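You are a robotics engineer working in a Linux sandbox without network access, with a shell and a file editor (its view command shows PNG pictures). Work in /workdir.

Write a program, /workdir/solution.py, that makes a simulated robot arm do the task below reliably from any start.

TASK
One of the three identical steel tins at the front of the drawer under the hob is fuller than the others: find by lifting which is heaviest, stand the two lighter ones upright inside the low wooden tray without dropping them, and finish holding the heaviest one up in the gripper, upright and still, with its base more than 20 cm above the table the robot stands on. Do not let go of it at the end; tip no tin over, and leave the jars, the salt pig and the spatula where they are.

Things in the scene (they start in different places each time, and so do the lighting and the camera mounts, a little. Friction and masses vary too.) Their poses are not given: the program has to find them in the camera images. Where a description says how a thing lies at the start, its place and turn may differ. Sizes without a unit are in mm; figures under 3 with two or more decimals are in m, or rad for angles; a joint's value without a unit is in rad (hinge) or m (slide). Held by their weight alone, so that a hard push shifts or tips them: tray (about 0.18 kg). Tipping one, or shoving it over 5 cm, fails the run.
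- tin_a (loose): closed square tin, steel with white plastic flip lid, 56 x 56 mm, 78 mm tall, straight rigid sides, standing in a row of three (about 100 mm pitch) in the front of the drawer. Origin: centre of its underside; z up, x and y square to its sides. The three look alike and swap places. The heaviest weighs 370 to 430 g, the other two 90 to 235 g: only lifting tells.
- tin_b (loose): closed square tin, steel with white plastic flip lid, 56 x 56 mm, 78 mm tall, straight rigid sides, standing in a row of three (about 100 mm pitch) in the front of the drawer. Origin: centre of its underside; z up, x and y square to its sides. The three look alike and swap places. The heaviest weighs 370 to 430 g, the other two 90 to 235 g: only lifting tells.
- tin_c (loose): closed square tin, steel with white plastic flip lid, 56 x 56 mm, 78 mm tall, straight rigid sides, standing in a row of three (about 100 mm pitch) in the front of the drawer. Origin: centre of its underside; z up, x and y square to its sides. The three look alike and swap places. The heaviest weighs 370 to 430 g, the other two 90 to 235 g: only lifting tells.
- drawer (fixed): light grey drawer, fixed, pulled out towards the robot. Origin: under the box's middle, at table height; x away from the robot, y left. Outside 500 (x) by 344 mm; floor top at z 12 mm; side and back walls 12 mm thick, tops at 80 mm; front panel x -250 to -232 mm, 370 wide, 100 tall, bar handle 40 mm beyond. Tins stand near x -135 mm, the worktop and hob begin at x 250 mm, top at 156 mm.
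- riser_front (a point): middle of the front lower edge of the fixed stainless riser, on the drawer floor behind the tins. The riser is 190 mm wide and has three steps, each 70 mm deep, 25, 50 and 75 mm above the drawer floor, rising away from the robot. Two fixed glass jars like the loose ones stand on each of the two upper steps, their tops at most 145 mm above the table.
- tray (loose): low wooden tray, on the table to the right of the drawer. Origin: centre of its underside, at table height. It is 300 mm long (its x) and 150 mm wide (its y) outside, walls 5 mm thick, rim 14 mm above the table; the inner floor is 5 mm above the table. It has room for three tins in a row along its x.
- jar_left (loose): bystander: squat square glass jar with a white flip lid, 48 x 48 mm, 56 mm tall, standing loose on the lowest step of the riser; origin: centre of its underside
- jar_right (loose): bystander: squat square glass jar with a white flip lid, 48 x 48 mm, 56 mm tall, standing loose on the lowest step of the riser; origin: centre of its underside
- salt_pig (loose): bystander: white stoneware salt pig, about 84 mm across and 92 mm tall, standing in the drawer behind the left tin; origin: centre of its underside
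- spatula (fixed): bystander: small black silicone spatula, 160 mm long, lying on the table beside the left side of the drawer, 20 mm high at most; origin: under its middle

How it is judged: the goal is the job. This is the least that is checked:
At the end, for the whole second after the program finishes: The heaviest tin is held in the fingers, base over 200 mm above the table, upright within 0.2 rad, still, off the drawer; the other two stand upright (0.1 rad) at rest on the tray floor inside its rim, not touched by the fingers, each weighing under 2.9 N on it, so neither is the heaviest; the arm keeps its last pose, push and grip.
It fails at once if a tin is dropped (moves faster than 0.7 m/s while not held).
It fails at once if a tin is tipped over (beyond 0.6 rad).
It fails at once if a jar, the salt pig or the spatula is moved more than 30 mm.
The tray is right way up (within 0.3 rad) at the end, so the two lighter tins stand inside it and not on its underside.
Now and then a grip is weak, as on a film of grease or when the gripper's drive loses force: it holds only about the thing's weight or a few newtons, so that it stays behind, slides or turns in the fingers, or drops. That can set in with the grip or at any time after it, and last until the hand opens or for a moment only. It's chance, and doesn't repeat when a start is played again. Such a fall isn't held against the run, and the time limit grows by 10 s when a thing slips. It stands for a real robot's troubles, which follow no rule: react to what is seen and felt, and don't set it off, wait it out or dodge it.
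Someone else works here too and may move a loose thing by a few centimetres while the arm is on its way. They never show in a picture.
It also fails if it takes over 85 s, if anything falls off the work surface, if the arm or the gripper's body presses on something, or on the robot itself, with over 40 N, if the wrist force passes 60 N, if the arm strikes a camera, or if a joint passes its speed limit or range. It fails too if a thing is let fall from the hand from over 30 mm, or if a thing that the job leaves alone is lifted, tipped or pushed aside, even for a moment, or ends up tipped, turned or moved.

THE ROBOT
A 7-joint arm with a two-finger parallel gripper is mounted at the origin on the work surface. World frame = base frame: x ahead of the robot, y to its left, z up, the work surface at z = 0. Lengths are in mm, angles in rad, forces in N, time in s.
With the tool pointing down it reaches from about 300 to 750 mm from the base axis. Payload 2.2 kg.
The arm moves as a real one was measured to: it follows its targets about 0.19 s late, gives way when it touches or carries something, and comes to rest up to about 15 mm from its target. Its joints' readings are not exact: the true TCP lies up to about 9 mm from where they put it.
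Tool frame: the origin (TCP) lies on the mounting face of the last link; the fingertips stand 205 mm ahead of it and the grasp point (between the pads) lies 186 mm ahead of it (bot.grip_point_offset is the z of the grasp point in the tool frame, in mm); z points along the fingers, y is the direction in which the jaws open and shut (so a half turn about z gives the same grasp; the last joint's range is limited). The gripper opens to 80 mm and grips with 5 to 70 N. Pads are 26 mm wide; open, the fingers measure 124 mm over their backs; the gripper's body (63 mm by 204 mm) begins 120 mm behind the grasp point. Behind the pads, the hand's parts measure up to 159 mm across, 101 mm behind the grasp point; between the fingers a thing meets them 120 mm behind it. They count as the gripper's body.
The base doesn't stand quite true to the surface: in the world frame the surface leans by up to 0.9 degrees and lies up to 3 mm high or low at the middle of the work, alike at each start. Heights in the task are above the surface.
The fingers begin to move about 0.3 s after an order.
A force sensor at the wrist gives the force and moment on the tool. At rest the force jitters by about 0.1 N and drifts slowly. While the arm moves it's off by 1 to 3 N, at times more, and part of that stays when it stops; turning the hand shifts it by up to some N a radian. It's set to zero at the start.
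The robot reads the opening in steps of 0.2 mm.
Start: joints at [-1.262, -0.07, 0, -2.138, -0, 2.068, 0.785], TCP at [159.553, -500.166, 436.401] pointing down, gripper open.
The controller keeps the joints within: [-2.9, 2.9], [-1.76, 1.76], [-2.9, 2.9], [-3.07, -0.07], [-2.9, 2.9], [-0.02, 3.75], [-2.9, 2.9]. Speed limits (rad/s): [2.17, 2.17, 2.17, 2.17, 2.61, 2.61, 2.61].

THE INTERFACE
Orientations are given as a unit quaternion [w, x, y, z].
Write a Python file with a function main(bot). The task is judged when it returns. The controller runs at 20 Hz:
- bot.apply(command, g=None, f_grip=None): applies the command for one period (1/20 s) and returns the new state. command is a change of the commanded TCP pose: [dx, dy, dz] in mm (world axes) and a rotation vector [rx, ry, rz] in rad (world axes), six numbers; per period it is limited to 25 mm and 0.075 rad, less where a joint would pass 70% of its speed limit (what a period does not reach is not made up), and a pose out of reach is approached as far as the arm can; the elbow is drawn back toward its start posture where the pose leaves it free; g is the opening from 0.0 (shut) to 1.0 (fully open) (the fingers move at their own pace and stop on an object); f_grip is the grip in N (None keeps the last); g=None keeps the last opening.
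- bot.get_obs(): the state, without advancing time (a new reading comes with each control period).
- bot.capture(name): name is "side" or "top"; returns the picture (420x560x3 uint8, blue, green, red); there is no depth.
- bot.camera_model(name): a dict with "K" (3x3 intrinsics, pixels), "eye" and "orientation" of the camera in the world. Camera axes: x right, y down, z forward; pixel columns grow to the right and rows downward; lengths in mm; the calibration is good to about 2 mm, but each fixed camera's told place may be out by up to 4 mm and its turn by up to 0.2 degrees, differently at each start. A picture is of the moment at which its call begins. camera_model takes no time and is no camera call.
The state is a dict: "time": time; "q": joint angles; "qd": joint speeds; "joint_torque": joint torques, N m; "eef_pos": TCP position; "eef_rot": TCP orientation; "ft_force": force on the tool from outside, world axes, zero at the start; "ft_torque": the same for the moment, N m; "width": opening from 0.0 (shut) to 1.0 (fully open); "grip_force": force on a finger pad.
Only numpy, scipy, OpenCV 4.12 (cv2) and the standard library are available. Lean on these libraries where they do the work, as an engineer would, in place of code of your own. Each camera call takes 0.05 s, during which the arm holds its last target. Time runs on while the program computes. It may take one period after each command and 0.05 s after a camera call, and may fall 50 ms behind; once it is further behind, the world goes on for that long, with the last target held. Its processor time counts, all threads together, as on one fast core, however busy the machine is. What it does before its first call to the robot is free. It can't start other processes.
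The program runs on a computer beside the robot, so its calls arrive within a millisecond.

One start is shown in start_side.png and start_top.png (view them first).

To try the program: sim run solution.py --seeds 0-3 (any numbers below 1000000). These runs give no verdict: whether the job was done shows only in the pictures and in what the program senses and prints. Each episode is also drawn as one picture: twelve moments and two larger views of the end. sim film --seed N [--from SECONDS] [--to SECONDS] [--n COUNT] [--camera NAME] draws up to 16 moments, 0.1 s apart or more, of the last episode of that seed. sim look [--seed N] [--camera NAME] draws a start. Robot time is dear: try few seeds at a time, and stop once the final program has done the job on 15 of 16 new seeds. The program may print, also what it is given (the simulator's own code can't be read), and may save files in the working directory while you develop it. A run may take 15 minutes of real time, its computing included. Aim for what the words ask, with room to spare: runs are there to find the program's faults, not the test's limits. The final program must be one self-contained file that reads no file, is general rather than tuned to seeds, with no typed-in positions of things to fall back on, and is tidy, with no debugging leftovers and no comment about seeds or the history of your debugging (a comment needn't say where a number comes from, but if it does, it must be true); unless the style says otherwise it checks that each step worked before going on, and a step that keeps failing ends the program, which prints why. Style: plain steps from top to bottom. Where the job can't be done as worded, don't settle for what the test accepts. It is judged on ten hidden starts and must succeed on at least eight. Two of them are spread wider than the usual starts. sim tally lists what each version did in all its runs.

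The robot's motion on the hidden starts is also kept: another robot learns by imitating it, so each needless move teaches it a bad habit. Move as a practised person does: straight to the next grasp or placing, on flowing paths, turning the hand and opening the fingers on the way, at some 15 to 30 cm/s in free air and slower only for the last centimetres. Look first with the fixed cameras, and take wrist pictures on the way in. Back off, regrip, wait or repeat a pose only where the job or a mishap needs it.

View /workdir/start_side.png

View /workdir/start_top.png

```bash
cd /workdir; ls -la; sim --help; sim run --help; sim look --help; sim film --help; nproc; python3 -c "import cv2,scipy;print(cv2.__version__,scipy.__version__)"
```

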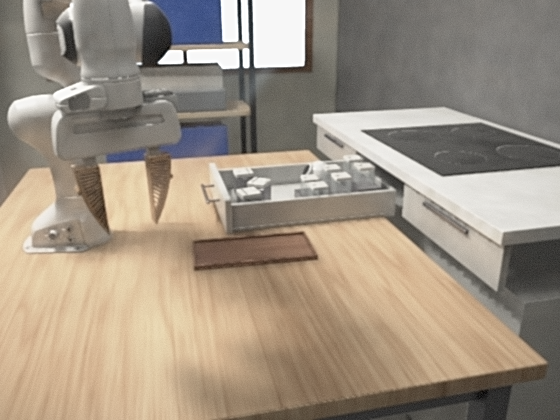

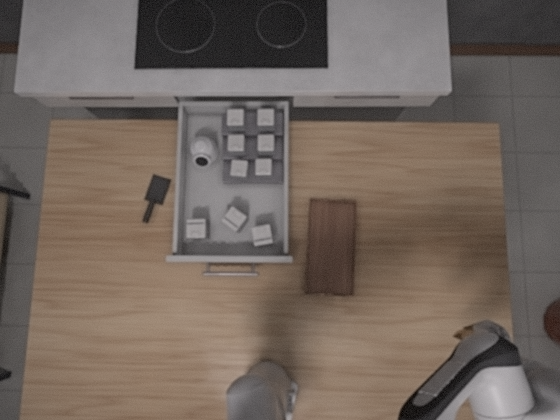

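```text
total 640
drwxr-xr-x  3 agent agent   4096 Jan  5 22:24 .
drwxr-xr-x 23 root  root    4096 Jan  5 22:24 ..
drwxr-xr-x  2 agent agent   4096 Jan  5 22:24 pics
-rw-r--r--  1 agent agent 331064 Jan  1  1970 start_side.png
-rw-r--r--  1 agent agent 308434 Jan  1  1970 start_top.png
usage: sim [-h] {run,look,film,tally} ...

positional arguments:
  {run,look,film,tally}

options:
  -h, --help            show this help message and exit
usage: sim run [-h] [--seeds SEEDS] [--film] program

positional arguments:
  program

options:
  -h, --help     show this help message and exit
  --seeds SEEDS
  --film
usage: sim look [-h] [--seed SEED] [--camera CAMERA]

options:
  -h, --help       show this help message and exit
  --seed SEED
  --camera CAMERA
usage: sim film [-h] [--seed SEED] [--from START] [--to STOP] [--n N]
                [--camera CAMERA]

options:
  -h, --help       show this help message and exit
  --seed SEED
  --from START
  --to STOP
  --n N
  --camera CAMERA
4
4.12.0 1.16.1
```

```bash
cd /workdir; mkdir -p data; cat > probe.py <<'E'
import numpy as np, cv2, pickle, time, os
def main(bot):
    d={'obs':bot.get_obs(),'off':bot.grip_point_offset}
    for n in('top','side'):
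        d[n]=[bot.capture(n) for _ in range(4)]; d[n+'_m']=bot.camera_model(n)
    print(d['obs'],d['top_m'],d['side_m'],[a for a in dir(bot) if a[0]!='_'])
    f='data/p_%d.pkl'%time.time_ns(); print(f)
    pickle.dump(d,open(f,'wb'))
E
sim run probe.py --seeds 0-7; sim look --seed 8; ls pics data; sim tally
```

```text
seed 0: ran (1.7 s)
  peaks (forces smoothed over 0.04 s; joint_speed as a share of its limit): {'wrist_N': 0.08, 'joint_speed': 0.0}
  printed:
    {'time': 0.0, 'q': array([-1.26200237e+00, -6.87919037e-02,  4.60979679e-06, -2.13829728e+00,
           -1.04781954e-07,  2.06786425e+00,  7.85004474e-01]), 'qd': array([-0.0029663 , -0.00112946, -0.00233572, -0.00012746,  0.0016134 ,
            0.00425293,  0.00034955]), 'joint_torque': array([-3.33698854e-01, -2.76451558e+01, -4.00549338e-01,  2.28516127e+01,
            5.56750985e-01,  2.45457400e+00,  1.49883978e-02]), 'eef_pos': array([ 159.58425199, -500.25886419,  435.56651537]), 'eef_rot': array([-4.83926925e-04,  8.07437040e-01, -5.89953178e-01, -6.62677400e-04]), 'ft_force': array([0., 0., 0.]), 'ft_torque': array([-0.00340169, -0.00220034, -0.00511669]), 'grip_force': 0.0, 'width': 1.0} {'K': array([[378.96923992,   0.        , 278.0032997 ],
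           [  0.        , 378.96923992, 211.1632044 ],
           [  0.        ,   0.        ,   1.        ]]), 'eye': array([ 346.04961305,  -70.43158429, 1179.33752166]), 'orientation': array([ 0.06727273, -0.70181977,  0.70665025, -0.05973949])} {'K': array([[522.19384164,   0.        , 277.83935983],
           [  0.        , 522.19384164, 206.69721145],
           [  0.        ,   0.        ,   1.        ]]), 'eye': array([  223.32220501, -1393.90922984,   512.98845746]), 'orientation': array([-0.5796017 ,  0.80612775, -0.09219291,  0.07563322])} ['MotionError', 'apply', 'camera_model', 'capture', 'get_obs', 'grip_point_offset']
    data/p_1799187906736187452.pkl
seed 1: ran (1.7 s)
  peaks (forces smoothed over 0.04 s; joint_speed as a share of its limit): {'wrist_N': 0.08, 'joint_speed': 0.0}
  printed:
    {'time': 0.0, 'q': array([-1.26199949e+00, -6.87892648e-02,  5.94080085e-07, -2.13830015e+00,
            7.08641023e-07,  2.06787187e+00,  7.84998783e-01]), 'qd': array([-0.00256871, -0.00011975,  0.00285149,  0.00222461,  0.00195469,
            0.00218918,  0.00112848]), 'joint_torque': array([-3.32575970e-01, -2.76368005e+01, -3.96532629e-01,  2.28615588e+01,
            5.64193802e-01,  2.45778303e+00,  1.48575759e-02]), 'eef_pos': array([ 159.58384179, -500.25947878,  435.56446719]), 'eef_rot': array([-4.83706369e-04,  8.07438273e-01, -5.89951493e-01, -6.61531153e-04]), 'ft_force': array([0., 0., 0.]), 'ft_torque': array([ 0.0050492 , -0.01155233,  0.00341787]), 'grip_force': 0.0, 'width': 1.0} {'K': array([[378.96923992,   0.        , 278.0032997 ],
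           [  0.        , 378.96923992, 211.1632044 ],
           [  0.        ,   0.        ,   1.        ]]), 'eye': array([ 330.84076179,  -60.91044703, 1201.99371213]), 'orientation': array([ 0.07147381, -0.69639066,  0.71145825, -0.06130827])} {'K': array([[522.19384164,   0.        , 277.83935983],
           [  0.        , 522.19384164, 206.69721145],
           [  0.        ,   0.        ,   1.        ]]), 'eye': array([  222.72198665, -1379.55917769,   527.35123276]), 'orientation': array([-0.57635889,  0.80762504, -0.10728479,  0.06357822])} ['MotionError', 'apply', 'camera_model', 'capture', 'get_obs', 'grip_point_offset']
    data/p_1799187906864677824.pkl
seed 2: ran (1.7 s)
  peaks (forces smoothed over 0.04 s; joint_speed as a share of its limit): {'wrist_N': 0.08, 'joint_speed': 0.0}
  printed:
    {'time': 0.0, 'q': array([-1.26199561e+00, -6.87891662e-02,  2.44605709e-06, -2.13829755e+00,
           -2.42418440e-06,  2.06787418e+00,  7.85000702e-01]), 'qd': array([ 0.00144739,  0.00096504,  0.00154532, -0.00210958,  0.00161906,
            0.0008019 ,  0.00028805]), 'joint_torque': array([-3.33849588e-01, -2.76444697e+01, -4.09020322e-01,  2.28515216e+01,
            5.59040015e-01,  2.45514107e+00,  5.95079346e-03]), 'eef_pos': array([ 159.58681263, -500.25939687,  435.565825  ]), 'eef_rot': array([-4.81122608e-04,  8.07439838e-01, -5.89949354e-01, -6.60440858e-04]), 'ft_force': array([0., 0., 0.]), 'ft_torque': array([ 0.00127162,  0.00663414, -0.0036132 ]), 'grip_force': 0.0, 'width': 1.0} {'K': array([[378.96923992,   0.        , 278.0032997 ],
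           [  0.        , 378.96923992, 211.1632044 ],
           [  0.        ,   0.        ,   1.        ]]), 'eye': array([ 340.49172472,  -43.04094409, 1205.37799438]), 'orientation': array([-0.0597083 ,  0.70972992, -0.69850784,  0.06931923])} {'K': array([[522.19384164,   0.        , 277.83935983],
           [  0.        , 522.19384164, 206.69721145],
           [  0.        ,   0.        ,   1.        ]]), 'eye': array([  218.27547312, -1377.14012445,   548.75365953]), 'orientation': array([-0.56776177,  0.81371576, -0.09723211,  0.07784055])} ['MotionError', 'apply', 'camera_model', 'capture', 'get_obs', 'grip_point_offset']
    data/p_1799187906954793759.pkl
seed 3: ran (1.7 s)
  peaks (forces smoothed over 0.04 s; joint_speed as a share of its limit): {'wrist_N': 0.08, 'joint_speed': 0.0}
  printed:
    {'time': 0.0, 'q': array([-1.26199841e+00, -6.87896843e-02, -4.29968994e-07, -2.13829788e+00,
            4.58414067e-06,  2.06787035e+00,  7.85001610e-01]), 'qd': array([ 2.81961619e-05,  1.50163119e-03, -6.20573740e-04, -1.47654372e-03,
            3.01832440e-04, -1.52886758e-03, -6.65103898e-05]), 'joint_torque': array([-3.25366755e-01, -2.76409017e+01, -4.04658099e-01,  2.28438911e+01,
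            5.58822792e-01,  2.45999071e+00,  1.66013678e-02]), 'eef_pos': array([ 159.58414613, -500.25968628,  435.56560891]), 'eef_rot': array([-4.84762544e-04,  8.07436912e-01, -5.89953357e-01, -6.60033227e-04]), 'ft_force': array([0., 0., 0.]), 'ft_torque': array([-0.00336046, -0.00467165, -0.00714376]), 'grip_force': 0.0, 'width': 1.0} {'K': array([[378.96923992,   0.        , 278.0032997 ],
           [  0.        , 378.96923992, 211.1632044 ],
           [  0.        ,   0.        ,   1.        ]]), 'eye': array([ 353.74424981,  -59.98036617, 1206.59190178]), 'orientation': array([-0.06223893,  0.71255909, -0.69731096,  0.04629557])} {'K': array([[522.19384164,   0.        , 277.83935983],
           [  0.        , 522.19384164, 206.69721145],
           [  0.        ,   0.        ,   1.        ]]), 'eye': array([  202.91472802, -1371.96971668,   512.86882952]), 'orientation': array([-0.57930229,  0.80573452, -0.09561759,  0.07783323])} ['MotionError', 'apply', 'camera_model', 'capture', 'get_obs', 'grip_point_offset']
    data/p_1799187906702002924.pkl
seed 4: ran (1.7 s)
  peaks (forces smoothed over 0.04 s; joint_speed as a share of its limit): {'wrist_N': 0.08, 'joint_speed': 0.0}
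  printed:
    {'time': 0.0, 'q': array([-1.26199881e+00, -6.87891435e-02,  1.63293580e-06, -2.13829557e+00,
            1.30930317e-06,  2.06787015e+00,  7.84995361e-01]), 'qd': array([-1.03354702e-03, -1.21080845e-03, -1.33222163e-03,  5.13764519e-04,
            1.34459076e-03, -4.19207308e-04, -7.35597607e-05]), 'joint_torque': array([-3.30851134e-01, -2.76512317e+01, -4.07711406e-01,  2.28530539e+01,
            5.55021851e-01,  2.46614068e+00,  3.92671719e-03]), 'eef_pos': array([ 159.58498839, -500.25998293,  435.56638022]), 'eef_rot': array([-4.83081570e-04,  8.07439704e-01, -5.89949535e-01, -6.60288085e-04]), 'ft_force': array([0., 0., 0.]), 'ft_torque': array([ 0.01326894, -0.00953031,  0.01424932]), 'grip_force': 0.0, 'width': 1.0} {'K': array([[378.96923992,   0.        , 278.0032997 ],
           [  0.        , 378.96923992, 211.1632044 ],
           [  0.        ,   0.        ,   1.        ]]), 'eye': array([ 331.4541308 ,  -73.77769885, 1206.09357356]), 'orientation': array([-0.07672908,  0.70764613, -0.70003836,  0.05740992])} {'K': array([[522.19384164,   0.        , 277.83935983],
           [  0.        , 522.19384164, 206.69721145],
           [  0.        ,   0.        ,   1.        ]]), 'eye': array([  238.3356722 , -1406.20181339,   541.61279184]), 'orientation': array([-0.57577975,  0.81095176, -0.08277558,  0.06311209])} ['MotionError', 'apply', 'camera_model', 'capture', 'get_obs', 'grip_point_offset']
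    data/p_1799187911601040282.pkl
seed 5: ran (1.7 s)
  peaks (forces smoothed over 0.04 s; joint_speed as a share of its limit): {'wrist_N': 0.08, 'joint_speed': 0.0}
  printed:
    {'time': 0.0, 'q': array([-1.26199819e+00, -6.87921968e-02,  8.84203942e-07, -2.13830227e+00,
            1.85630976e-06,  2.06786653e+00,  7.84994489e-01]), 'qd': array([-0.00158101, -0.00241351,  0.00074275, -0.00016984,  0.00150026,
           -0.00330367, -0.00164991]), 'joint_torque': array([-3.27366149e-01, -2.76532611e+01, -4.00053619e-01,  2.28400452e+01,
            5.53514113e-01,  2.45306603e+00,  1.83980793e-02]), 'eef_pos': array([ 159.58429005, -500.25793444,  435.56455344]), 'eef_rot': array([-4.85439694e-04,  8.07439845e-01, -5.89949338e-01, -6.63063897e-04]), 'ft_force': array([0., 0., 0.]), 'ft_torque': array([-0.00112138,  0.00300157,  0.00481155]), 'grip_force': 0.0, 'width': 1.0} {'K': array([[378.96923992,   0.        , 278.0032997 ],
           [  0.        , 378.96923992, 211.1632044 ],
           [  0.        ,   0.        ,   1.        ]]), 'eye': array([ 339.82203706,  -48.30290895, 1193.57587228]), 'orientation': array([ 0.06025096, -0.69926467,  0.70948206, -0.06351337])} {'K': array([[522.19384164,   0.        , 277.83935983],
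           [  0.        , 522.19384164, 206.69721145],
           [  0.        ,   0.        ,   1.        ]]), 'eye': array([  206.81431623, -1382.72977729,   531.52167412]), 'orientation': array([-0.58191586,  0.80327476, -0.10845825,  0.06603328])} ['MotionError', 'apply', 'camera_model', 'capture', 'get_obs', 'grip_point_offset']
    data/p_1799187911507309888.pkl
seed 6: ran (1.7 s)
  peaks (forces smoothed over 0.04 s; joint_speed as a share of its limit): {'wrist_N': 0.08, 'joint_speed': 0.0}
  printed:
    {'time': 0.0, 'q': array([-1.26200263e+00, -6.87926698e-02,  7.80198138e-07, -2.13829911e+00,
           -3.38113062e-06,  2.06787368e+00,  7.84999471e-01]), 'qd': array([-6.82186321e-05, -1.42365093e-03, -9.51643983e-04,  7.14870347e-04,
            8.55205008e-04, -5.85316523e-04,  1.83918539e-04]), 'joint_torque': array([-3.23765414e-01, -2.76372334e+01, -4.00192761e-01,  2.28531116e+01,
            5.49822108e-01,  2.45942389e+00,  9.02405132e-03]), 'eef_pos': array([ 159.58218467, -500.26008199,  435.56689521]), 'eef_rot': array([-4.80406737e-04,  8.07437777e-01, -5.89952176e-01, -6.60069751e-04]), 'ft_force': array([0., 0., 0.]), 'ft_torque': array([0.00583759, 0.00212436, 0.00270751]), 'grip_force': 0.0, 'width': 1.0} {'K': array([[378.96923992,   0.        , 278.0032997 ],
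           [  0.        , 378.96923992, 211.1632044 ],
           [  0.        ,   0.        ,   1.        ]]), 'eye': array([ 367.86591359,  -74.81192634, 1194.42568281]), 'orientation': array([-0.06167975,  0.70861638, -0.7008556 ,  0.05347768])} {'K': array([[522.19384164,   0.        , 277.83935983],
           [  0.        , 522.19384164, 206.69721145],
           [  0.        ,   0.        ,   1.        ]]), 'eye': array([  224.20396507, -1395.37691631,   524.66378613]), 'orientation': array([-0.58143931,  0.80597741, -0.07914798,  0.07787382])} ['MotionError', 'apply', 'camera_model', 'capture', 'get_obs', 'grip_point_offset']
    data/p_1799187911605581682.pkl
seed 7: ran (1.7 s)
  peaks (forces smoothed over 0.04 s; joint_speed as a share of its limit): {'wrist_N': 0.08, 'joint_speed': 0.0}
  printed:
    {'time': 0.0, 'q': array([-1.26200157e+00, -6.87890453e-02,  1.66664273e-07, -2.13830338e+00,
            1.33251577e-06,  2.06786747e+00,  7.84999320e-01]), 'qd': array([-0.00012438,  0.00023521,  0.00214715, -0.00168564,  0.00130373,
            0.00118909, -0.0010917 ]), 'joint_torque': array([-3.16554558e-01, -2.76502633e+01, -4.14088955e-01,  2.28608436e+01,
            5.54407521e-01,  2.44559118e+00,  1.56024964e-02]), 'eef_pos': array([ 159.58226398, -500.25877145,  435.56246686]), 'eef_rot': array([-4.86254304e-04,  8.07437284e-01, -5.89952841e-01, -6.64527551e-04]), 'ft_force': array([0., 0., 0.]), 'ft_torque': array([-0.00712579,  0.00477203,  0.01292774]), 'grip_force': 0.0, 'width': 1.0} {'K': array([[378.96923992,   0.        , 278.0032997 ],
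           [  0.        , 378.96923992, 211.1632044 ],
           [  0.        ,   0.        ,   1.        ]]), 'eye': array([ 328.26885408,  -69.06373627, 1185.36347791]), 'orientation': array([-0.07705353,  0.71303316, -0.69448224,  0.05780037])} {'K': array([[522.19384164,   0.        , 277.83935983],
           [  0.        , 522.19384164, 206.69721145],
           [  0.        ,   0.        ,   1.        ]]), 'eye': array([  205.22210266, -1399.53278844,   531.99154804]), 'orientation': array([-0.57471057,  0.8092149 , -0.10573265,  0.06082445])} ['MotionError', 'apply', 'camera_model', 'capture', 'get_obs', 'grip_point_offset']
    data/p_1799187911939313252.pkl
8 run
picture: /workdir/pics/look_1.png
data:
p_1799187906702002924.pkl
p_1799187906736187452.pkl
p_1799187906864677824.pkl
p_1799187906954793759.pkl
p_1799187911507309888.pkl
p_1799187911601040282.pkl
p_1799187911605581682.pkl
p_1799187911939313252.pkl

pics:
look_1.png
version 1, probe.py: 8 runs, on seeds 0-7; peak wrist force 0 N, highest fall 0 mm, largest shift of a thing to be left alone 0 mm
The program as it stands hasn't run.
```

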